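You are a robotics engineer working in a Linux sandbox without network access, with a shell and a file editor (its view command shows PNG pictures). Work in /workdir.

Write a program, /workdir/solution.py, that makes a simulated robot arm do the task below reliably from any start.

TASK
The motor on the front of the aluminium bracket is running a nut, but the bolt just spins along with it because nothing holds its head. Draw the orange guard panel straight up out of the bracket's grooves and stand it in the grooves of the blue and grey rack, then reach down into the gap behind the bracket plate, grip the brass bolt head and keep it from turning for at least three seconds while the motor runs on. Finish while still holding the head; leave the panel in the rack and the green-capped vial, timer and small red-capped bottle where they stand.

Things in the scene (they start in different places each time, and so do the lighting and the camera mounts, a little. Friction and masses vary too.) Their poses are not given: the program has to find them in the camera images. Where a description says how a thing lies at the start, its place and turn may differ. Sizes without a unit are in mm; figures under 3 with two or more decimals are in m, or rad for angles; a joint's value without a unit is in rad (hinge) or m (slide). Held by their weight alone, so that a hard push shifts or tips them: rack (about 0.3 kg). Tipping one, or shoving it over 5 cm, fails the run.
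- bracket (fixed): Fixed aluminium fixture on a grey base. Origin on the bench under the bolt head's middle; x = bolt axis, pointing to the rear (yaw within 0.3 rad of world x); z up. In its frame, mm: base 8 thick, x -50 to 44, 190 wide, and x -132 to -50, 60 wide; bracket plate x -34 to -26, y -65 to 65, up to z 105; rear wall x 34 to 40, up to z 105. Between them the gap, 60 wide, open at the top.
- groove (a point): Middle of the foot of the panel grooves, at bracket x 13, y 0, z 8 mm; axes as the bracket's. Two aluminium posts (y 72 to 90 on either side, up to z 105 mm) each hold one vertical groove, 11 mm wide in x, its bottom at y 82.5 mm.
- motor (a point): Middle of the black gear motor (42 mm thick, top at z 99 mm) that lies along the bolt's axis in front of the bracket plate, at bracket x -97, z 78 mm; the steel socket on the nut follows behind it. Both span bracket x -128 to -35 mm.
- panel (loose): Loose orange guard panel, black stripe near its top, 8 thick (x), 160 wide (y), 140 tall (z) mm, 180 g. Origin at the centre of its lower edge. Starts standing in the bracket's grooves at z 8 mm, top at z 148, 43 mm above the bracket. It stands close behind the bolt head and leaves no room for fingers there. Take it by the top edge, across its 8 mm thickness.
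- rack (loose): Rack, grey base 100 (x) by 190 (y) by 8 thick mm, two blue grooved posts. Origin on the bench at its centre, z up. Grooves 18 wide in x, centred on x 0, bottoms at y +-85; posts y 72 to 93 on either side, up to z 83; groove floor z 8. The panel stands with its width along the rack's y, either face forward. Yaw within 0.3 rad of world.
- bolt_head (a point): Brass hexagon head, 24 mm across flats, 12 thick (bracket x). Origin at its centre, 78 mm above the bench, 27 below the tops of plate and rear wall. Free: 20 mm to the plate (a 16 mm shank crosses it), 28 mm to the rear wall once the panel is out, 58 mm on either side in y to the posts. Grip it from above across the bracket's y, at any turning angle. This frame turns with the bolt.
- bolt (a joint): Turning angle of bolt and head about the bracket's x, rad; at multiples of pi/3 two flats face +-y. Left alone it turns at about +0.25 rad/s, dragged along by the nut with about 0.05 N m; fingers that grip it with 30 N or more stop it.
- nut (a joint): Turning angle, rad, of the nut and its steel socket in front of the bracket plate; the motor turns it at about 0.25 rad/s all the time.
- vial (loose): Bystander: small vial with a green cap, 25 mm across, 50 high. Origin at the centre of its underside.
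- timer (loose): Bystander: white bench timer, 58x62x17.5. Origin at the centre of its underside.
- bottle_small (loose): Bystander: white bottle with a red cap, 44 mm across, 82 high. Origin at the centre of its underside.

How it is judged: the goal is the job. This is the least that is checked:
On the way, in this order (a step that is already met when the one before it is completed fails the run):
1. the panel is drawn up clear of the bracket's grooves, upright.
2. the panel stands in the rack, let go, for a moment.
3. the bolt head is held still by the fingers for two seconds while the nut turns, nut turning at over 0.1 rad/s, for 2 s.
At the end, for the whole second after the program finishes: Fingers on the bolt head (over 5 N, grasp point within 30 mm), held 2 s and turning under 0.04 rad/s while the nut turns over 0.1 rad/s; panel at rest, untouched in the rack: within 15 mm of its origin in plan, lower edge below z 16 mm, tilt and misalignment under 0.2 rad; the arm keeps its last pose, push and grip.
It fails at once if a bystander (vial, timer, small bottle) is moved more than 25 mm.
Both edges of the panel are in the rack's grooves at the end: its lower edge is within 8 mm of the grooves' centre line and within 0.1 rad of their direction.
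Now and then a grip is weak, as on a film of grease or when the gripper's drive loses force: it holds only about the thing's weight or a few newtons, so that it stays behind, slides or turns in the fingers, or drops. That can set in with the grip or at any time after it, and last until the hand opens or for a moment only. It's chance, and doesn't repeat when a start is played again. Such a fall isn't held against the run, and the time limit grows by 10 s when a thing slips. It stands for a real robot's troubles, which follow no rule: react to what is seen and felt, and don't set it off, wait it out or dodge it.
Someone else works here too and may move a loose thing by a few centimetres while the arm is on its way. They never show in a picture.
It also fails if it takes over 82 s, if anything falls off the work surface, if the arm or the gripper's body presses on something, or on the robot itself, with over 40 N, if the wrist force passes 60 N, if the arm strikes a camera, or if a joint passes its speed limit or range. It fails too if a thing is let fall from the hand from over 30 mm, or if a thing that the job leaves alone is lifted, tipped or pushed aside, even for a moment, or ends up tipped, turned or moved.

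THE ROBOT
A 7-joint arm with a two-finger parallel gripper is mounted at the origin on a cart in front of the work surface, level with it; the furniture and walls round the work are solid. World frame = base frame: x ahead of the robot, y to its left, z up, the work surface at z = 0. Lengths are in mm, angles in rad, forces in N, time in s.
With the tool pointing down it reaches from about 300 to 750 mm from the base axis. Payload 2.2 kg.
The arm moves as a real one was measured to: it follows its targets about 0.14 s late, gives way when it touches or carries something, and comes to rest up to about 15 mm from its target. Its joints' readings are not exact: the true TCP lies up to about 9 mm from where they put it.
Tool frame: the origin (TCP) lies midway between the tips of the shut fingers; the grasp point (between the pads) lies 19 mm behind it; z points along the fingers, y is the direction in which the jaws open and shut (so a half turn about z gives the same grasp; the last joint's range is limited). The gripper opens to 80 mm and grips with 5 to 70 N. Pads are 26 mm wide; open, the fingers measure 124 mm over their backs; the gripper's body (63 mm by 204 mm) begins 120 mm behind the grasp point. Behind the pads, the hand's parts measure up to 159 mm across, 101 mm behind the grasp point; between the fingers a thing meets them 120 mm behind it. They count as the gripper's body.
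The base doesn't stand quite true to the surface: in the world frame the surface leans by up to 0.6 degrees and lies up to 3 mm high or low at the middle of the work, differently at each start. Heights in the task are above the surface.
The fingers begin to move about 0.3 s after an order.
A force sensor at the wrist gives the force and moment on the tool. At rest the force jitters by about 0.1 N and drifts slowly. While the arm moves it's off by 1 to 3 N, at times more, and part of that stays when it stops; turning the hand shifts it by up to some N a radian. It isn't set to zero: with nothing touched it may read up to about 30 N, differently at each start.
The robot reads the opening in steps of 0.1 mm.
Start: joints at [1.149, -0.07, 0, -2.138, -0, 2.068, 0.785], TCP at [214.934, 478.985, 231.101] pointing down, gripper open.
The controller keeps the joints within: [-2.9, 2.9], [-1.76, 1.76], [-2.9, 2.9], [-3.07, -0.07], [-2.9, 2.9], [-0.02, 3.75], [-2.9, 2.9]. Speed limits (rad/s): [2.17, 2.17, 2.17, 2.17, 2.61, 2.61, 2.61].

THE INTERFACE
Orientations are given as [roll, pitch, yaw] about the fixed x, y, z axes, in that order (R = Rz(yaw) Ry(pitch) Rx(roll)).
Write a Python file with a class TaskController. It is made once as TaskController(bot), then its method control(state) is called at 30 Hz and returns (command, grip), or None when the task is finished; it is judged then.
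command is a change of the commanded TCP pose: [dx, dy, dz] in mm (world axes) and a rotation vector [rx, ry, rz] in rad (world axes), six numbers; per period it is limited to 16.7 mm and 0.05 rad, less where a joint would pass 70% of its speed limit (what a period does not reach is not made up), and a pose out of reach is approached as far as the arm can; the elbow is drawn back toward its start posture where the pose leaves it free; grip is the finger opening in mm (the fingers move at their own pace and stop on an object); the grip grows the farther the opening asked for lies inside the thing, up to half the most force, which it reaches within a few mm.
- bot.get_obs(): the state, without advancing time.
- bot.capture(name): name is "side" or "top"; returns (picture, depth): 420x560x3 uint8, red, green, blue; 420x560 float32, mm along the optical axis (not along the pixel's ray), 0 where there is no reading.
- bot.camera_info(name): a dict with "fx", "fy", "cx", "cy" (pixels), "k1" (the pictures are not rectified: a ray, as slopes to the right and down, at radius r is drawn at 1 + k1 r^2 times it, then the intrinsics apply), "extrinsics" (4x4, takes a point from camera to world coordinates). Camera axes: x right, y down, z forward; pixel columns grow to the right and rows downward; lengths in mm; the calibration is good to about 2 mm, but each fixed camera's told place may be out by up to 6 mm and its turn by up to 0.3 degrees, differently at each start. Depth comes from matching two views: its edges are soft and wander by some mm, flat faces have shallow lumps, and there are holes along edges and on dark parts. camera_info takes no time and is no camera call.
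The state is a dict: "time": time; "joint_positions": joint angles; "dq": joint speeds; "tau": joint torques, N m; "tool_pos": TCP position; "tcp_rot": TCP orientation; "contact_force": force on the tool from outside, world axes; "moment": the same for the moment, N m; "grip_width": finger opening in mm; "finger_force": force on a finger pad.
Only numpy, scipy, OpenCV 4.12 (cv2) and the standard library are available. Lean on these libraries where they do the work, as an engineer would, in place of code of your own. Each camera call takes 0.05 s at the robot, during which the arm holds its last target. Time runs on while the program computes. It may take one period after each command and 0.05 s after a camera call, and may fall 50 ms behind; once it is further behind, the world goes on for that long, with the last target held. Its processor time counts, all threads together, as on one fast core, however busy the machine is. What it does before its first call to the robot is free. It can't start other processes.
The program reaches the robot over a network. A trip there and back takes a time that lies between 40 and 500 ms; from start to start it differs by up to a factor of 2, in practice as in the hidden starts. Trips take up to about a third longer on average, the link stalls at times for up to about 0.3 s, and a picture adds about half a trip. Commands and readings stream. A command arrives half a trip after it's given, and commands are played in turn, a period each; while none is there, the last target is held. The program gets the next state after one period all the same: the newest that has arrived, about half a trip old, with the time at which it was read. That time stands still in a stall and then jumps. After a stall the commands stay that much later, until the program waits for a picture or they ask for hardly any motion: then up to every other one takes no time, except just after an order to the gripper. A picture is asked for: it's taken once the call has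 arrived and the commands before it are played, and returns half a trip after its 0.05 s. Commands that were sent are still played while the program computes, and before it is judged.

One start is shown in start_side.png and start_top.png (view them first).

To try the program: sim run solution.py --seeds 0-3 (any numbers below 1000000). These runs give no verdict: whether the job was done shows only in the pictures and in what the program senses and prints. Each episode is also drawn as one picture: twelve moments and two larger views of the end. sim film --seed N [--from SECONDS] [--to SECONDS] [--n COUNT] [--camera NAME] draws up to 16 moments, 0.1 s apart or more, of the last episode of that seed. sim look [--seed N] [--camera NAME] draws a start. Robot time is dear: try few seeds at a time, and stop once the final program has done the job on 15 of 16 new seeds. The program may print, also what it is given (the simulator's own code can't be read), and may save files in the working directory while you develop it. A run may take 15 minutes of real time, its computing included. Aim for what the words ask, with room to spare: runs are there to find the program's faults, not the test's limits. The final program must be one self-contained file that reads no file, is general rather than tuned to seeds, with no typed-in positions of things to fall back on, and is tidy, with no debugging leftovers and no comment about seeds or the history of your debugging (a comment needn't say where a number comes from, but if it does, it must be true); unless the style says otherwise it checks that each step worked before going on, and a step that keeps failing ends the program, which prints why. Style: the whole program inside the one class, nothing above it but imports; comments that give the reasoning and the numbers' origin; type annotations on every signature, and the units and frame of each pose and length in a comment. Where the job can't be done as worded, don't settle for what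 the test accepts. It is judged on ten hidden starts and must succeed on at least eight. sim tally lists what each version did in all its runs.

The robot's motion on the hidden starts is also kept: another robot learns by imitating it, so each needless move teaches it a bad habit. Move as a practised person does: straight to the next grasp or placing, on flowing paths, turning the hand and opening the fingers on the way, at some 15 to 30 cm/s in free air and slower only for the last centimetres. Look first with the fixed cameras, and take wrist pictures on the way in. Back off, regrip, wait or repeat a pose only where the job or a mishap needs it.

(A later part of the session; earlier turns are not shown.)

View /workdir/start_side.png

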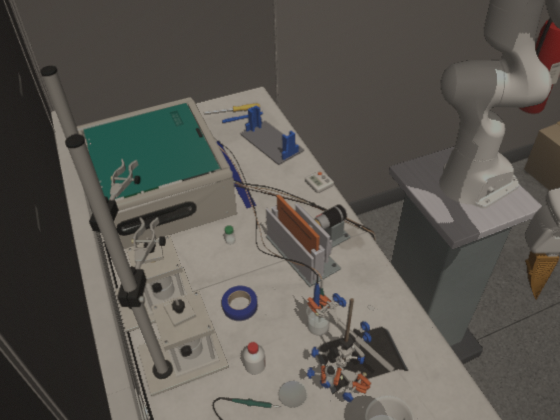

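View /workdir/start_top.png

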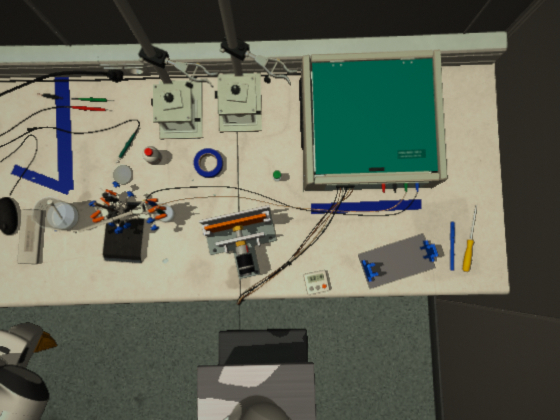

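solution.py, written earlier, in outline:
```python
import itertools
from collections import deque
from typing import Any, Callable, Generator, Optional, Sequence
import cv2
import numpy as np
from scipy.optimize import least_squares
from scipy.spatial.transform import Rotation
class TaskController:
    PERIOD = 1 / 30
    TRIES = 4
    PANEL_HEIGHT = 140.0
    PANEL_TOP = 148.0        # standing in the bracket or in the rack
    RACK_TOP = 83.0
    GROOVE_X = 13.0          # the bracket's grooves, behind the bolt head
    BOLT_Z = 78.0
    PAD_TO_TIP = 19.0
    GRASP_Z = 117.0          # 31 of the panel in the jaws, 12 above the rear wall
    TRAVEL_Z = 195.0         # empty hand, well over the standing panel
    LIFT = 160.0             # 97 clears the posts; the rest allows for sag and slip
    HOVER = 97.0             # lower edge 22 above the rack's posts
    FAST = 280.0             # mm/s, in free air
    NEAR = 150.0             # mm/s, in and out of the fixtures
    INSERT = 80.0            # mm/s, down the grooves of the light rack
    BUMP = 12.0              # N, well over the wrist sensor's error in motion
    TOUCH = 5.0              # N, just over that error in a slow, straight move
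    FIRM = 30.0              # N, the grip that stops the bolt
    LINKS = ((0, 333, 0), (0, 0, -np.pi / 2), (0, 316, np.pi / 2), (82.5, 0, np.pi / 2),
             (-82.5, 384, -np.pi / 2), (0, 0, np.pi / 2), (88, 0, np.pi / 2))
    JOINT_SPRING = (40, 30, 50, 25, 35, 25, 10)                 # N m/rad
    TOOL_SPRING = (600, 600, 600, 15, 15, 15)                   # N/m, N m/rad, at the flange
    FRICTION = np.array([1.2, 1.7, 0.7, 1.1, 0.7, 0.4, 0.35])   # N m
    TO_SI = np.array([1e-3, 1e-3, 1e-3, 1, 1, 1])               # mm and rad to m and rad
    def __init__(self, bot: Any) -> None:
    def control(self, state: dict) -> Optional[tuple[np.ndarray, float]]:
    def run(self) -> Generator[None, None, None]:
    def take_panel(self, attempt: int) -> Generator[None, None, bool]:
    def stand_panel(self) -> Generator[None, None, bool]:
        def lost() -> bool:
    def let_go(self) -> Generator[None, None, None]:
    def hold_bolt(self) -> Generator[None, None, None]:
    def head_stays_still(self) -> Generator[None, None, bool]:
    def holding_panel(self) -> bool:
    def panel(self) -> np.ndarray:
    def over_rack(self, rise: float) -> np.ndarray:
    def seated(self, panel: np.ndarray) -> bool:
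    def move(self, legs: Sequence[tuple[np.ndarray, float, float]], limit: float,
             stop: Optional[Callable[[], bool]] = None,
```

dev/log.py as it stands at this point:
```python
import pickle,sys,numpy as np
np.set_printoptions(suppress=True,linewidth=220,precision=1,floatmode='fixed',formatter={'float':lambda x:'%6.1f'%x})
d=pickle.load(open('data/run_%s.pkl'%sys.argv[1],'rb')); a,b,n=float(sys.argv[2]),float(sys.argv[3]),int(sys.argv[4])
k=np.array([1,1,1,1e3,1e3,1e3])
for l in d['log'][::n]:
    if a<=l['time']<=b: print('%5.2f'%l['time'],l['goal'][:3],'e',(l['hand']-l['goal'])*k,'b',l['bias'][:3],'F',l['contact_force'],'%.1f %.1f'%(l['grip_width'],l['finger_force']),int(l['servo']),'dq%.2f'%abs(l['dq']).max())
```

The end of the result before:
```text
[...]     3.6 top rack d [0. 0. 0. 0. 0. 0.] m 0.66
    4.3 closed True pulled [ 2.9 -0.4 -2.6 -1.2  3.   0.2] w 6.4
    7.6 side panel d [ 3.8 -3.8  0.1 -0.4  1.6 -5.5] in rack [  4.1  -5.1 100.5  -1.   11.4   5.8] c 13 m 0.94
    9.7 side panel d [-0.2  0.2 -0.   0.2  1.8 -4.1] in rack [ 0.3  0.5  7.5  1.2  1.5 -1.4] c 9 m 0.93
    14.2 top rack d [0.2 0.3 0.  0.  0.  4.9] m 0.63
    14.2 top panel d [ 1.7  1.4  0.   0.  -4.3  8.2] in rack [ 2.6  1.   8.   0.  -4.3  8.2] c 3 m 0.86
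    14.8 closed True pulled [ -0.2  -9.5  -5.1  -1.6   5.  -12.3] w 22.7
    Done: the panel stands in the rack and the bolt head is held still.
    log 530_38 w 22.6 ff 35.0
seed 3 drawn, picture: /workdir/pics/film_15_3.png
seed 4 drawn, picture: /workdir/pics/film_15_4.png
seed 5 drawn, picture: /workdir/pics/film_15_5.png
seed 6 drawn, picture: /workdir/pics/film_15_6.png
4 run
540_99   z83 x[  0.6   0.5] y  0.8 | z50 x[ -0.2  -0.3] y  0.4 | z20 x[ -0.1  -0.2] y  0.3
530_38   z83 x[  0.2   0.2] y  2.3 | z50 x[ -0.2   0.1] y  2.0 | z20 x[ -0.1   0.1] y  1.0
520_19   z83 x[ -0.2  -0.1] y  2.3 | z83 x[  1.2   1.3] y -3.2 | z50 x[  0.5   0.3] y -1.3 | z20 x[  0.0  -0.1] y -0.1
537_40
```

```bash
cd /workdir; python3 dev/log.py 537_40 3.2 14 3; python3 dev/log.py 520_19 7.2 13 3; sim film --seed 4 --from 4 --to 13 --n 12 --camera side
```

View /workdir/pics/film_15_4.png

```text
 3.23 [ 537.8   40.3  117.4] e [   1.7    2.0   25.6   -3.1    3.7    3.9] b [  -0.7    0.9    2.4] F [  -3.8   -0.4   -1.8] 52.0 0.0 1 dq0.34
 3.33 [ 537.8   40.3  117.0] e [   1.3    2.5   11.3   -1.2    5.7    4.5] b [  -0.9    0.5    2.6] F [  -3.8   -1.2   -1.5] 52.0 0.0 1 dq0.28
 3.62 [ 537.8   40.3  117.0] e [   0.6   -0.5   -5.0    3.4   11.4    1.2] b [  -1.0    0.7    4.3] F [  -4.3   -0.7   -1.6] 52.0 0.0 1 dq0.05
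 3.72 [ 537.8   40.3  117.0] e [   0.9   -1.0   -4.9    2.8   10.9    0.2] b [  -1.3    0.9    5.4] F [  -4.6   -0.8   -1.3] 52.0 0.0 1 dq0.03
 3.82 [ 537.8   40.3  117.0] e [   1.3   -1.0   -5.0    2.0   10.0   -0.1] b [  -1.5    1.1    6.1] F [  -4.7   -0.6   -1.4] 45.9 0.0 1 dq0.07
 3.92 [ 537.8   40.3  117.0] e [   1.5   -0.8   -5.0    1.8    8.8   -0.3] b [  -1.8    1.3    7.1] F [  -4.8   -0.6   -1.7] 36.3 0.0 1 dq0.09
 3.97 [ 537.8   40.3  117.0] e [   1.5   -0.7   -5.0    1.8    8.0   -0.4] b [  -2.0    1.3    7.7] F [  -4.8   -0.8   -1.7] 31.3 0.0 1 dq0.10
 3.97 [ 537.8   40.3  117.0] e [   1.5   -0.7   -5.0    1.8    8.0   -0.4] b [  -2.0    1.3    7.7] F [  -4.8   -0.8   -1.7] 31.3 0.0 1 dq0.10
 4.22 [ 540.8   40.0  114.8] e [   0.0    0.0   -0.0    0.0    0.0    0.0] b [  -2.3    1.3    8.0] F [  -0.5   -1.6   -3.0] 6.6 33.1 1 dq0.06
 4.32 [ 540.8   40.0  117.1] e [   0.1   -0.3   -2.3   -0.5   -0.6   -0.8] b [  -2.4    1.4    7.9] F [  -4.1   -1.5   -3.6] 6.3 35.0 1 dq0.04
 4.42 [ 540.8   40.0  125.8] e [   0.1   -0.2  -11.1   -0.1   -1.3   -0.8] b [  -2.4    1.5    8.0] F [  -3.6   -1.2   -2.7] 7.5 10.9 1 dq0.08
 4.52 [ 540.8   40.0  141.7] e [   0.4    0.2  -26.3   -0.9   -3.4   -0.8] b [  -2.4    1.4    7.9] F [  -4.5   -1.2   -2.2] 7.8 4.5 1 dq0.10
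 4.62 [ 540.8   40.0  161.4] e [   0.7    0.7  -45.1   -2.0   -5.7   -0.7] b [  -2.6    1.2    7.8] F [  -4.7   -1.1   -2.3] 7.8 4.5 1 dq0.10
 4.72 [ 540.8   40.0  181.4] e [   0.4    1.2  -63.6   -1.4   -7.5    0.0] b [  -2.7    1.1    8.1] F [  -2.9   -1.4   -2.8] 7.8 4.4 1 dq0.09
 4.82 [ 540.8   40.0  201.4] e [   0.4    1.1  -78.2    0.8   -6.8    2.4] b [  -2.7    1.0    8.4] F [  -3.2   -1.5   -2.3] 7.7 4.4 1 dq0.27
 4.92 [ 540.8   40.0  221.4] e [   0.4    1.2  -86.8    5.7   -5.0    3.7] b [  -2.7    0.9    8.4] F [  -3.5   -0.6   -2.8] 7.6 4.4 1 dq0.43
 5.02 [ 540.8   40.0  241.4] e [   0.5    1.7  -89.3    9.5   -4.3    4.5] b [  -2.7    0.8    8.6] F [  -3.9   -1.0   -2.4] 4.3 0.0 1 dq0.54
 5.12 [ 540.8   40.0  241.4] e [  -0.6    2.6  -68.0   13.6   -5.0    5.0] b [  -2.7    0.6    8.8] F [  -4.5   -1.2   -2.6] 0.5 0.0 1 dq0.56
 5.22 [ 540.8   40.0  241.4] e [  -1.6    3.1  -45.3   13.9   -6.8    5.4] b [  -2.6    0.3    8.6] F [  -3.8   -1.0   -2.0] 0.5 0.0 1 dq0.53
 5.32 [ 540.8   40.0  241.4] e [  -2.4    3.2  -23.2   12.5   -8.3    5.5] b [  -2.2   -0.2    9.3] F [  -4.4   -0.9   -1.3] 0.5 0.0 1 dq0.50
 5.42 [ 540.8   40.0  241.4] e [  -2.8    3.0   -3.2    9.4   -9.8    5.1] b [  -1.5   -0.9   10.0] F [  -5.2   -0.8   -0.7] 0.5 0.0 1 dq0.33
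 5.52 [ 540.8   40.0  241.4] e [  -2.4    2.8    8.5    2.8  -12.2    4.2] b [  -1.0   -1.4    7.6] F [  -4.6   -0.8   -0.7] 0.5 0.0 1 dq0.09
 5.99 [ 540.8   40.0  241.4] e [  -2.3    0.2   11.0   -2.3   -3.6    0.4] b [  -0.4   -1.6    4.2] F [  -4.8   -0.9   -1.7] 0.5 0.0 1 dq0.03
 6.09 [ 540.8   40.0  241.4] e [  -2.3    0.1   11.0   -2.4   -3.4    0.3] b [   0.2   -1.6    1.2] F [  -4.7   -0.8   -1.8] 0.5 0.0 1 dq0.01
 6.19 [ 540.8   40.0  241.4] e [  -2.4    0.0   10.6   -1.7   -2.9    0.2] b [   0.6   -1.6   -0.7] F [  -4.9   -0.8   -1.4] 0.5 0.0 1 dq0.03
 6.29 [ 540.8   40.0  241.4] e [  -2.9   -0.1    8.9    1.3   -1.2    0.2] b [   1.2   -1.6   -1.9] F [  -5.0   -1.0   -1.2] 0.5 0.0 1 dq0.05
 6.39 [ 540.8   40.0  241.4] e [  -3.4   -0.2    6.4    5.2    1.1    0.2] b [   1.9   -1.5   -3.0] F [  -4.7   -1.4   -1.5] 2.1 0.0 1 dq0.05
 6.49 [ 540.8   40.0  241.4] e [  -3.4   -0.3    4.3    7.8    2.9    0.1] b [   2.6   -1.4   -3.8] F [  -4.7   -0.8   -1.7] 10.5 0.0 1 dq0.05
 6.59 [ 540.8   40.0  241.4] e [  -2.7   -0.4    2.8    7.8    3.6    0.0] b [   3.1   -1.4   -4.1] F [  -5.0   -0.9   -1.5] 20.3 0.0 1 dq0.05
 6.69 [ 540.8   40.0  241.4] e [  -1.8   -0.4    1.8    6.5    3.6   -0.1] b [   3.3   -1.3   -4.3] F [  -4.4   -1.2   -1.6] 30.3 0.0 1 dq0.05
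 6.79 [ 540.8   40.0  241.4] e [  -1.1   -0.4    1.2    5.0    3.4   -0.1] b [   3.4   -1.2   -4.5] F [  -4.6   -1.0   -1.7] 40.3 0.0 1 dq0.05
 7.08 [ 540.8   40.0  241.0] e [  -0.3   -0.4    1.1    2.2    2.7   -0.3] b [   3.5   -1.1   -4.7] F [  -4.5   -1.1   -1.6] 57.9 0.0 1 dq0.03
 7.18 [ 540.6   40.0  235.9] e [  -0.1   -0.5    6.2    1.9    2.7   -0.4] b [   3.6   -1.0   -4.9] F [  -4.4   -1.1   -1.5] 58.0 0.0 1 dq0.01
 7.28 [ 540.3   40.0  223.5] e [   0.9   -0.4   18.2   -1.0    2.0   -0.5] b [   3.5   -0.9   -5.0] F [  -4.4   -0.9   -0.8] 58.0 0.0 1 dq0.14
 7.38 [ 540.0   40.1  208.3] e [   4.2   -0.2   29.4  -13.5   -2.0   -0.6] b [   2.7   -0.9   -4.4] F [  -4.9   -1.1   -0.5] 58.0 0.0 1 dq0.30
 7.48 [ 539.6   40.1  193.0] e [   5.8   -0.3   34.4  -18.4   -2.3   -0.8] b [   1.7   -0.9   -4.3] F [  -5.2   -1.0   -0.4] 58.0 0.0 1 dq0.33
 7.58 [ 539.2   40.1  177.7] e [   6.1   -0.5   34.7  -17.0    0.4   -1.0] b [   1.0   -0.8   -4.2] F [  -5.1   -1.1   -1.2] 58.0 0.0 1 dq0.34
 7.68 [ 538.8   40.2  162.4] e [   5.7   -0.4   33.1  -12.5    2.6   -2.1] b [   0.4   -0.7   -3.9] F [  -4.2   -0.8   -1.0] 58.0 0.0 1 dq0.35
 7.78 [ 538.5   40.2  147.1] e [   5.1   -0.2   31.7   -8.6    3.7   -2.0] b [  -0.2   -0.7   -3.7] F [  -4.3   -1.3   -1.4] 58.0 0.0 1 dq0.36
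 7.88 [ 538.1   40.2  132.1] e [   4.5   -0.1   30.7   -6.0    3.8   -1.5] b [  -0.7   -0.7   -3.8] F [  -2.8   -0.8   -1.3] 58.0 0.0 1 dq0.36
 7.98 [ 537.9   40.2  122.0] e [   3.7   -0.1   25.8   -4.7    3.2   -1.1] b [  -1.1   -0.7   -3.9] F [  -4.8   -0.1   -1.8] 58.0 0.0 1 dq0.36
 8.08 [ 537.8   40.3  119.0] e [   2.7   -0.1   14.0   -3.8    2.3   -0.8] b [  -1.4   -0.7   -4.0] F [  -4.9   -1.5   -2.3] 58.0 0.0 1 dq0.34
 8.18 [ 537.8   40.3  119.0] e [  -0.0   -0.7  -11.0    2.3    4.5   -0.5] b [  -1.5   -0.7   -4.0] F [  -4.8   -1.8   -2.4] 58.0 0.0 0 dq0.25
 8.47 [ 537.8   40.3  119.0] e [   0.2   -0.7  -11.0    1.7    4.1   -0.6] b [  -1.5   -0.7   -4.0] F [  -5.2   -0.7    0.3] 58.0 0.8 0 dq0.01
 8.57 [ 537.8   40.3  119.0] e [   0.3   -0.7  -11.0    1.5    4.0   -0.6] b [  -1.5   -0.7   -4.0] F [  -4.8   -1.2   -0.5] 56.9 0.8 0 dq0.02
 8.68 [ 537.8   40.3  119.0] e [   1.6   -0.9  -10.6   -2.5    2.5   -1.3] b [  -1.5   -0.7   -4.0] F [  -4.1   -1.3   -1.0] 48.8 0.2 0 dq0.02
 8.78 [ 537.8   40.3  119.0] e [   1.6   -0.9  -10.6   -2.4    2.2   -1.5] b [  -1.5   -0.7   -4.0] F [  -4.5   -1.1   -1.4] 39.0 0.0 0 dq0.02
 8.88 [ 537.8   40.3  119.0] e [   1.6   -0.7  -10.6   -2.3    1.9   -1.2] b [  -1.5   -0.7   -4.0] F [  -4.7   -1.3   -1.7] 29.0 0.0 0 dq0.02
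 8.97 [ 537.8   40.3  119.0] e [   1.6   -0.5  -10.6   -2.2    1.6   -0.9] b [  -1.5   -0.7   -4.0] F [  -4.6   -1.3   -1.4] 19.0 0.0 0 dq0.02
 9.07 [ 539.9   39.8  108.5] e [   0.9   -0.7    0.0   -2.9   -1.4   -1.5] b [  -1.5   -0.7   -4.0] F [  -0.9   -3.0   -2.2] 9.0 2.1 0 dq0.14
 9.37 [ 539.9   39.8  108.5] e [   0.9   -0.7    0.0   -2.9   -1.5   -1.5] b [  -1.5   -0.7   -4.0] F [  -3.6   -1.1   -2.4] 6.4 35.0 0 dq0.00
 9.47 [ 539.9   39.8  108.5] e [   1.2   -0.7   -0.1   -4.1   -1.9   -1.7] b [  -1.5   -0.7   -4.0] F [  -5.3   -1.1    3.3] 6.4 35.0 0 dq0.01
 9.57 [ 539.9   39.8  108.5] e [   1.3   -0.7   -0.1   -4.2   -2.1   -1.7] b [  -1.5   -0.7   -4.0] F [  -5.7   -1.5    3.6] 6.4 35.0 0 dq0.01
 9.67 [ 539.9   39.8  108.5] e [   1.3   -0.7   -0.1   -4.1   -2.2   -1.8] b [  -1.5   -0.7   -4.0] F [  -5.6   -1.4    3.8] 6.9 22.1 0 dq0.01
 9.77 [ 539.9   39.8  108.5] e [   0.9   -0.6   -1.5   -3.8   -2.2   -1.6] b [  -1.5   -0.7   -4.0] F [  -4.8   -1.0   -1.0] 14.0 0.0 0 dq0.05
 9.87 [ 539.9   39.8  108.5] e [  -0.1   -0.4   -4.6   -1.8   -1.5   -1.0] b [  -1.5   -0.7   -4.0] F [  -5.1   -1.2   -1.5] 23.7 0.0 0 dq0.04
 9.97 [ 539.9   39.8  108.5] e [  -0.6   -0.1   -6.7   -0.1   -0.8   -0.5] b [  -1.5   -0.7   -4.0] F [  -4.7   -1.3   -1.7] 33.6 0.0 0 dq0.03
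10.07 [ 539.9   39.8  108.5] e [  -1.3    0.1   -7.8    1.8   -0.4   -0.1] b [  -1.5   -0.7   -4.0] F [ -10.2    0.1    0.8] 43.6 3.0 0 dq0.06
10.36 [ 539.8   39.8  109.4] e [  -5.8    1.4   -9.6   13.4    3.0    1.0] b [   0.5   -1.2   -1.0] F [ -10.4   -0.2    3.1] 58.1 32.4 1 dq0.01
10.46 [ 538.9   40.0  114.7] e [  -4.9    1.2  -15.0   11.7    3.3    0.5] b [   1.8   -1.5    1.0] F [ -10.4   -0.1    3.0] 58.1 32.4 1 dq0.01
10.56 [ 537.9   40.2  120.1] e [  -3.9    1.1  -20.1    9.8    3.4   -0.2] b [   2.7   -1.7    2.2] F [  -8.7   -0.0   -3.2] 58.1 31.6 1 dq0.01
10.66 [ 533.9   41.3  100.4] e [   0.0    0.0   -0.0    0.0    0.0    0.0] b [   3.3   -1.9    3.0] F [  -6.0    0.3   -9.4] 58.2 30.9 1 dq0.02
10.76 [ 533.9   41.3  102.8] e [  -0.0   -0.0   -2.4    0.1   -0.2   -0.1] b [   3.3   -1.9    2.9] F [  -5.2    0.4  -11.7] 58.2 30.7 1 dq0.02
10.86 [ 533.9   41.3  110.7] e [  -0.2    0.0  -10.4    0.6   -0.3   -0.1] b [   3.3   -1.9    2.9] F [  -3.9    0.1   -9.5] 58.2 31.0 1 dq0.02
10.96 [ 533.9   41.3  115.0] e [  -0.2    0.0  -14.7    0.6   -0.5   -0.2] b [   3.4   -1.9    3.0] F [  -3.9    0.1   -9.3] 58.2 31.0 1 dq0.02
11.06 [ 534.0   41.3  115.4] e [  -0.2    0.0  -14.8    1.5   -0.9   -0.5] b [   3.4   -1.9    5.0] F [  -3.5    0.2  -13.2] 58.3 30.5 1 dq0.02
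11.53 [ 534.7   41.1  116.9] e [  -1.0    0.2  -16.3    3.5   -0.2   -0.5] b [   3.5   -1.9    9.4] F [  -2.9    0.1  -15.1] 58.3 30.3 1 dq0.00
11.62 [ 537.0   40.5  121.4] e [  -3.2    0.8  -20.7    9.7    1.8   -0.8] b [   3.5   -1.9   12.3] F [  -2.0    0.0  -18.3] 58.4 30.0 1 dq0.02
11.72 [ 537.8   40.3  123.0] e [  -4.0    1.0  -21.9   12.2    2.7   -0.7] b [   3.5   -1.9   14.3] F [  -0.9    0.4  -22.9] 58.4 29.5 1 dq0.02
11.82 [ 537.8   40.3  123.0] e [  -4.0    1.0  -21.4   15.0    3.4   -0.6] b [   3.6   -1.9   15.7] F [  -0.6    0.5  -26.0] 58.7 29.3 0 dq0.03
12.11 [ 537.8   40.3  123.0] e [  -4.1    1.0  -21.4   15.4    3.5   -0.6] b [   3.6   -1.9   15.7] F [  -0.3    0.5  -27.8] 58.8 29.2 0 dq0.01
12.21 [ 537.8   40.3  123.0] e [  -4.1    1.0  -21.4   15.5    3.5   -0.5] b [   3.6   -1.9   15.7] F [  -0.4    0.5  -27.8] 58.8 29.2 0 dq0.01
12.31 [ 537.8   40.3  123.0] e [  -4.0    1.0  -21.4   15.5    3.5   -0.4] b [   3.6   -1.9   15.7] F [  -1.6    0.2  -23.8] 58.3 22.7 0 dq0.02
12.41 [ 537.8   40.3  123.0] e [  -2.9    0.7  -14.9   18.2    4.9    0.0] b [   3.6   -1.9   15.7] F [  -5.3   -1.1   -4.3] 51.3 0.0 0 dq0.28
12.51 [ 537.8   40.3  123.0] e [   3.3    0.3    2.1    5.8    0.0   -1.1] b [   3.6   -1.9   15.7] F [  -4.0   -1.5   -0.8] 41.8 0.0 0 dq0.23
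12.61 [ 537.8   40.3  123.0] e [   6.2   -0.2   15.4   -5.1   -4.6   -2.5] b [   3.6   -1.9   15.7] F [  -4.1   -0.5   -0.3] 31.8 0.0 0 dq0.17
12.71 [ 544.1   39.6  143.9] e [  -0.4   -0.1    0.5    0.5    1.0    1.0] b [   3.6   -1.9   15.7] F [  -5.0   -1.1   -0.8] 21.8 0.0 0 dq0.05
 7.25 [ 443.0 -380.2  215.2] e [  -1.1   13.8   42.3   -7.3   -1.4   -0.9] b [   1.1   -0.3    7.0] F [   1.0   -0.5   -1.4] 6.2 35.0 1 dq0.32
 7.36 [ 443.0 -380.2  210.3] e [  -2.8    2.5   31.6   -2.7   -0.1   -1.9] b [   1.5   -0.3    6.9] F [   0.8   -1.0   -1.5] 6.2 35.0 1 dq0.30
 7.45 [ 443.0 -380.2  209.9] e [  -1.6   -1.6   18.2    1.5    1.6   -1.7] b [   1.8   -0.0    6.8] F [   1.2   -0.2   -1.7] 6.2 35.0 1 dq0.29
 7.56 [ 443.0 -380.2  209.9] e [   0.5   -1.8    4.0    7.5    2.3    0.2] b [   1.6    0.4    7.1] F [   2.2   -0.3   -2.9] 6.2 35.0 1 dq0.18
 7.66 [ 443.0 -380.2  209.9] e [   1.7   -0.6   -3.3   12.0    1.9    3.9] b [   1.2    0.5    7.6] F [   1.5    0.1   -2.8] 6.2 35.0 1 dq0.14
 7.99 [ 442.4 -379.2  209.7] e [   3.0   -2.5   -5.0    8.4    0.8    3.1] b [   0.4    0.9    9.3] F [   1.2    0.3   -1.7] 6.2 35.0 1 dq0.05
 8.09 [ 439.0 -373.8  208.5] e [   6.1   -8.3   -3.8    8.7    0.9    3.3] b [  -0.1    1.4   10.5] F [   1.4    0.2   -1.5] 6.2 35.0 1 dq0.02
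 8.20 [ 433.9 -365.5  206.7] e [  11.5  -16.4   -1.4    8.2    1.0    4.9] b [  -0.4    1.7   11.2] F [   1.5   -0.4   -2.3] 6.2 35.0 1 dq0.06
 8.29 [ 429.6 -358.7  205.2] e [  15.3  -21.1    1.9    4.7   -0.5    4.4] b [  -0.8    1.7   11.4] F [   1.7   -0.0   -1.3] 6.2 35.0 1 dq0.15
 8.40 [ 428.2 -356.5  203.8] e [  13.8  -17.7    5.4    0.3   -2.4    2.1] b [  -1.2    1.4   11.2] F [   1.6   -1.2   -1.1] 6.2 35.0 1 dq0.28
 8.50 [ 428.2 -356.4  198.6] e [   9.1  -10.3   11.0   -2.2   -3.9   -0.0] b [  -1.3    1.0   10.6] F [   1.7    0.2   -1.4] 6.2 35.0 1 dq0.34
 8.60 [ 428.2 -356.4  190.7] e [   4.5   -2.9   18.7   -4.3   -5.4   -0.5] b [  -1.7    0.9    9.9] F [   1.4    1.0   -1.3] 6.2 35.0 1 dq0.28
 8.70 [ 428.2 -356.4  182.7] e [   1.8    1.4   25.0   -7.2   -6.1    0.4] b [  -2.0    0.7    9.2] F [   1.0    1.2   -0.7] 6.2 35.0 1 dq0.16
 8.80 [ 428.2 -356.4  174.7] e [   1.0    2.0   27.7   -8.8   -4.5    0.3] b [  -2.1    0.3    9.2] F [   1.2    0.4   -1.2] 6.2 35.0 1 dq0.20
 8.89 [ 428.2 -356.4  166.7] e [   0.1    2.1   28.8   -9.0   -2.7   -0.2] b [  -2.1   -0.1    9.1] F [   1.7    0.2   -1.6] 6.2 35.0 1 dq0.22
 9.00 [ 428.2 -356.4  158.6] e [  -0.8    2.2   27.2   -6.9   -1.2   -0.6] b [  -1.8   -0.4    9.0] F [   1.9   -0.1   -1.8] 6.2 35.0 1 dq0.20
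 9.10 [ 428.2 -356.4  156.0] e [   0.4   -0.7   24.9  -11.0    5.2   -1.4] b [  -1.8   -0.3    8.8] F [   1.4   -0.9    5.8] 6.2 35.0 1 dq0.11
 9.44 [ 428.8 -360.3  179.7] e [   0.0    0.0   -1.3   -0.1   -0.1    0.1] b [  -1.8   -0.3    8.8] F [  -0.1   -0.9    9.9] 6.2 35.0 1 dq0.03
 9.54 [ 428.8 -360.3  187.4] e [   0.1   -0.0   -9.0   -0.3   -0.0    0.2] b [  -1.9   -0.3    8.8] F [  -0.1   -0.5    9.6] 6.2 35.0 1 dq0.01
 9.63 [ 428.8 -360.3  197.6] e [   0.2    0.1  -18.7   -0.9    0.1    0.4] b [  -1.9   -0.3    8.6] F [   0.1    1.0    6.0] 6.2 35.0 1 dq0.04
 9.74 [ 428.8 -360.3  200.6] e [  -0.8    2.8  -19.1    2.5   -5.3    2.4] b [  -1.8   -0.9    8.4] F [   1.6    1.1    1.9] 6.2 35.0 1 dq0.19
 9.84 [ 428.8 -360.3  200.6] e [  -1.2    4.6  -13.6    3.8   -8.2    4.6] b [  -1.5   -1.9    8.5] F [   1.5    0.2   -1.7] 6.2 35.0 1 dq0.14
 9.94 [ 428.8 -360.3  200.6] e [  -1.5    4.2   -8.2    3.6   -7.1    3.1] b [  -1.2   -2.7    8.8] F [   1.4    0.2   -0.9] 6.2 35.0 1 dq0.09
10.04 [ 428.8 -360.4  200.6] e [  -2.2    1.5   -3.8    1.5   -2.6   -0.4] b [  -0.8   -3.1    9.7] F [   1.4    0.9   -1.5] 6.2 35.0 1 dq0.08
10.38 [ 427.8 -360.9  199.2] e [  -1.3    2.0   -2.5   -2.5   -0.2   -3.4] b [  -0.1   -3.5   10.8] F [   1.4    0.1   -1.9] 6.2 35.0 1 dq0.01
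10.48 [ 426.2 -361.9  196.7] e [   0.4    3.1    0.1   -9.5    3.9   -8.3] b [   0.3   -3.8   11.6] F [   1.2    0.2   -2.0] 6.2 35.0 1 dq0.01
10.58 [ 426.1 -362.0  192.9] e [   0.6    3.2    4.1   -9.5    4.5   -7.9] b [   0.6   -4.1   12.1] F [   1.7    0.5   -2.0] 6.2 35.0 1 dq0.04
10.68 [ 426.1 -362.0  185.6] e [  -0.0    2.9   11.5   -5.2    3.1   -5.7] b [   0.8   -4.6   12.3] F [   1.3    0.4   -2.0] 6.2 35.0 1 dq0.06
10.78 [ 426.1 -362.0  177.7] e [  -0.1    1.7   18.0   -3.3    2.7   -4.3] b [   0.8   -4.9   12.3] F [   0.7    0.8   -1.9] 6.2 35.0 1 dq0.07
10.88 [ 426.1 -362.0  169.8] e [   0.6   -0.2   22.6   -4.4    5.1   -3.6] b [   0.6   -4.7   12.5] F [   1.4    0.4   -1.3] 6.2 35.0 1 dq0.14
10.98 [ 426.1 -362.0  161.9] e [   1.1   -1.7   24.4   -4.3    7.2   -2.5] b [   0.4   -4.3   12.3] F [   1.8   -0.1   -1.5] 6.2 35.0 1 dq0.17
11.08 [ 426.1 -362.0  154.0] e [   1.0   -2.4   24.2   -2.2    7.7   -1.0] b [   0.2   -3.8   12.1] F [   1.6    0.8   -2.2] 6.2 35.0 1 dq0.18
11.18 [ 426.1 -362.0  146.1] e [   0.7   -2.6   23.3    0.7    7.3    0.3] b [   0.1   -3.4   12.2] F [   1.9    1.0   -1.8] 6.2 35.0 1 dq0.18
11.28 [ 426.1 -362.0  138.2] e [   0.7   -2.1   22.4    1.8    5.4    0.8] b [   0.0   -3.1   12.5] F [   1.2    0.1   -2.2] 6.2 35.0 1 dq0.18
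11.38 [ 426.1 -362.0  130.3] e [   0.6   -1.5   22.0    1.9    3.7    1.1] b [  -0.1   -2.9   12.9] F [   1.7    0.4   -1.4] 6.2 35.0 1 dq0.18
11.48 [ 426.1 -362.0  122.4] e [   0.5   -1.0   22.1    1.6    2.5    1.1] b [  -0.2   -2.7   13.1] F [   0.7    0.5   -2.2] 6.2 35.0 1 dq0.18
11.58 [ 426.1 -362.0  114.5] e [   0.4   -0.7   22.5    1.0    1.7    1.0] b [  -0.2   -2.6   13.2] F [   1.3    0.5   -1.3] 6.2 35.0 1 dq0.18
11.68 [ 426.1 -362.0  106.7] e [   0.2   -0.4   22.9    0.4    1.3    0.8] b [  -0.3   -2.6   13.3] F [   1.5    0.3   -1.8] 6.2 35.0 1 dq0.18
11.78 [ 426.1 -362.0  101.6] e [   0.1   -0.2   20.6   -0.1    1.1    0.7] b [  -0.3   -2.6   13.3] F [   0.9    0.2   -1.9] 6.2 35.0 1 dq0.18
11.88 [ 426.1 -362.0  100.7] e [  -0.1   -0.0   13.9   -0.5    1.0    0.5] b [  -0.2   -2.6   13.3] F [   2.3    0.4   -1.5] 6.2 35.0 1 dq0.18
11.98 [ 426.1 -362.0  100.7] e [   1.5   -0.1    9.8   -5.3    1.6    0.3] b [  -0.2   -2.6   13.1] F [   1.1    0.8    3.5] 6.3 35.0 0 dq0.05
12.32 [ 426.1 -362.0  100.7] e [   1.5   -0.1    9.8   -5.4    1.5    0.2] b [  -0.2   -2.6   13.1] F [  -0.3    2.1    7.4] 6.3 35.0 0 dq0.01
12.43 [ 426.1 -362.0  100.7] e [   1.5   -0.1    9.8   -5.4    1.4    0.2] b [  -0.2   -2.6   13.1] F [  -0.5    2.0    7.6] 6.3 35.0 0 dq0.01
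12.53 [ 426.1 -362.0  100.7] e [   1.5   -0.1    9.8   -5.5    1.3    0.1] b [  -0.2   -2.6   13.1] F [  -0.6    2.2    8.0] 6.3 35.0 0 dq0.02
12.62 [ 426.1 -362.0  100.7] e [   1.5   -0.1    9.8   -5.7    1.1    0.0] b [  -0.2   -2.6   13.1] F [  -0.6    2.1    8.5] 6.3 35.1 0 dq0.02
12.72 [ 426.1 -362.0  100.7] e [   1.8   -0.1    9.7   -6.4    1.3    0.1] b [  -0.2   -2.6   13.1] F [   1.4    0.6    0.6] 9.7 0.0 0 dq0.05
12.82 [ 427.9 -362.2  110.6] e [  -0.3   -0.1   -2.6    0.0    0.1   -0.3] b [  -0.2   -2.6   13.4] F [   1.3    0.4    0.1] 19.5 0.0 1 dq0.05
12.93 [ 427.9 -362.2  116.8] e [  -0.7   -0.1  -11.0    0.9   -0.5   -0.9] b [   0.0   -2.5   14.4] F [   1.6    0.4   -1.1] 29.4 0.0 1 dq0.03
picture: /workdir/pics/part_0_4.png
```

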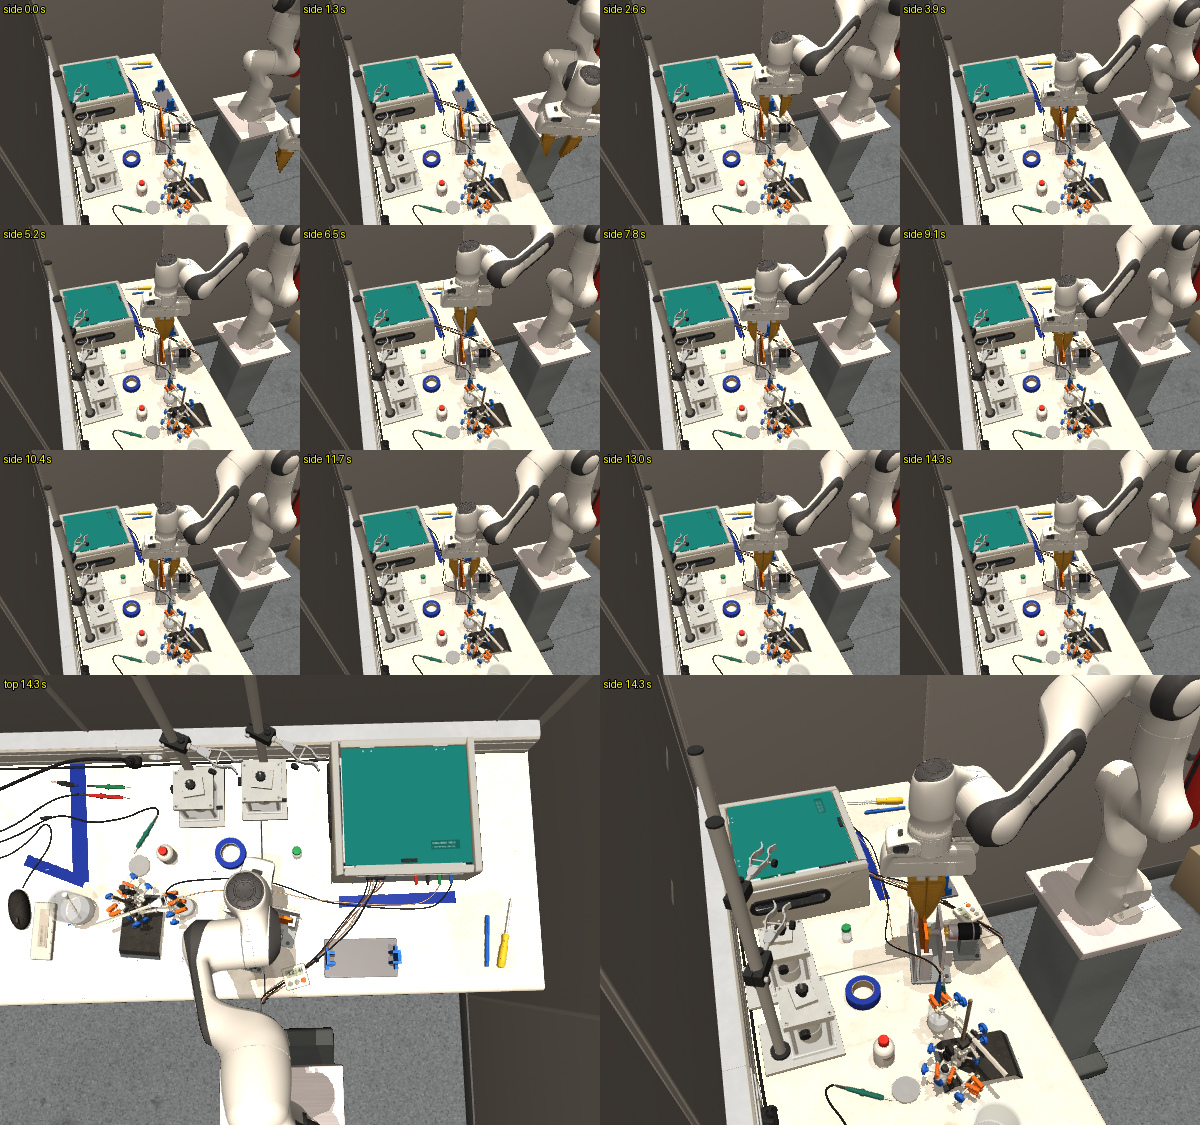

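```bash
cd /workdir; cat > dev/ov.py <<'E'
import pickle,sys,numpy as np,cv2
sys.path.insert(0,'.')
from solution import TaskController as T
d=pickle.load(open('data/run_%s.pkl'%sys.argv[1],'rb')); c=T.__new__(T); c.cameras=d['cams']; c.white=d['white']; tiles=[]
for t,n,p,D in d['shots']:
    if t<5 or n!='side': continue
    l=[l for l in d['log'] if l['time']>=t][0]; u,v=c.project(n,l['rack'][None,:3]+[0,0,100])[0].astype(int); S=7; u0,v0=u-35,max(v-75,0)
    v_=c.colours(n,p,D); 
    col=[]
    for im in (np.clip(p[...,::-1]*1.4,0,255).astype(np.uint8),(np.dstack([v_['blue'],v_['amber'],v_['orange']])*255).astype(np.uint8)):
        im=cv2.resize(im[v0:v0+135,u0:u0+70],None,fx=S,fy=S,interpolation=cv2.INTER_CUBIC)
        for m,pose in((c.panel_model(),l['panel']),(c.rack_model(),l['rack'])):
            for b,_ in m:
                q=(c.project(n,c.apply(c.matrix(pose),b))-[u0,v0]+.5)*S; cv2.polylines(im,[cv2.convexHull(q.astype(np.int32))],True,(255,255,255))
        cv2.putText(im,'%.1f'%t,(5,20),0,.7,(0,255,0)); col.append(im)
    tiles.append(np.vstack(col))
cv2.imwrite('dev/t.png',np.hstack(tiles))
E
python3 dev/ov.py 520_19
```

View /workdir/dev/t.png

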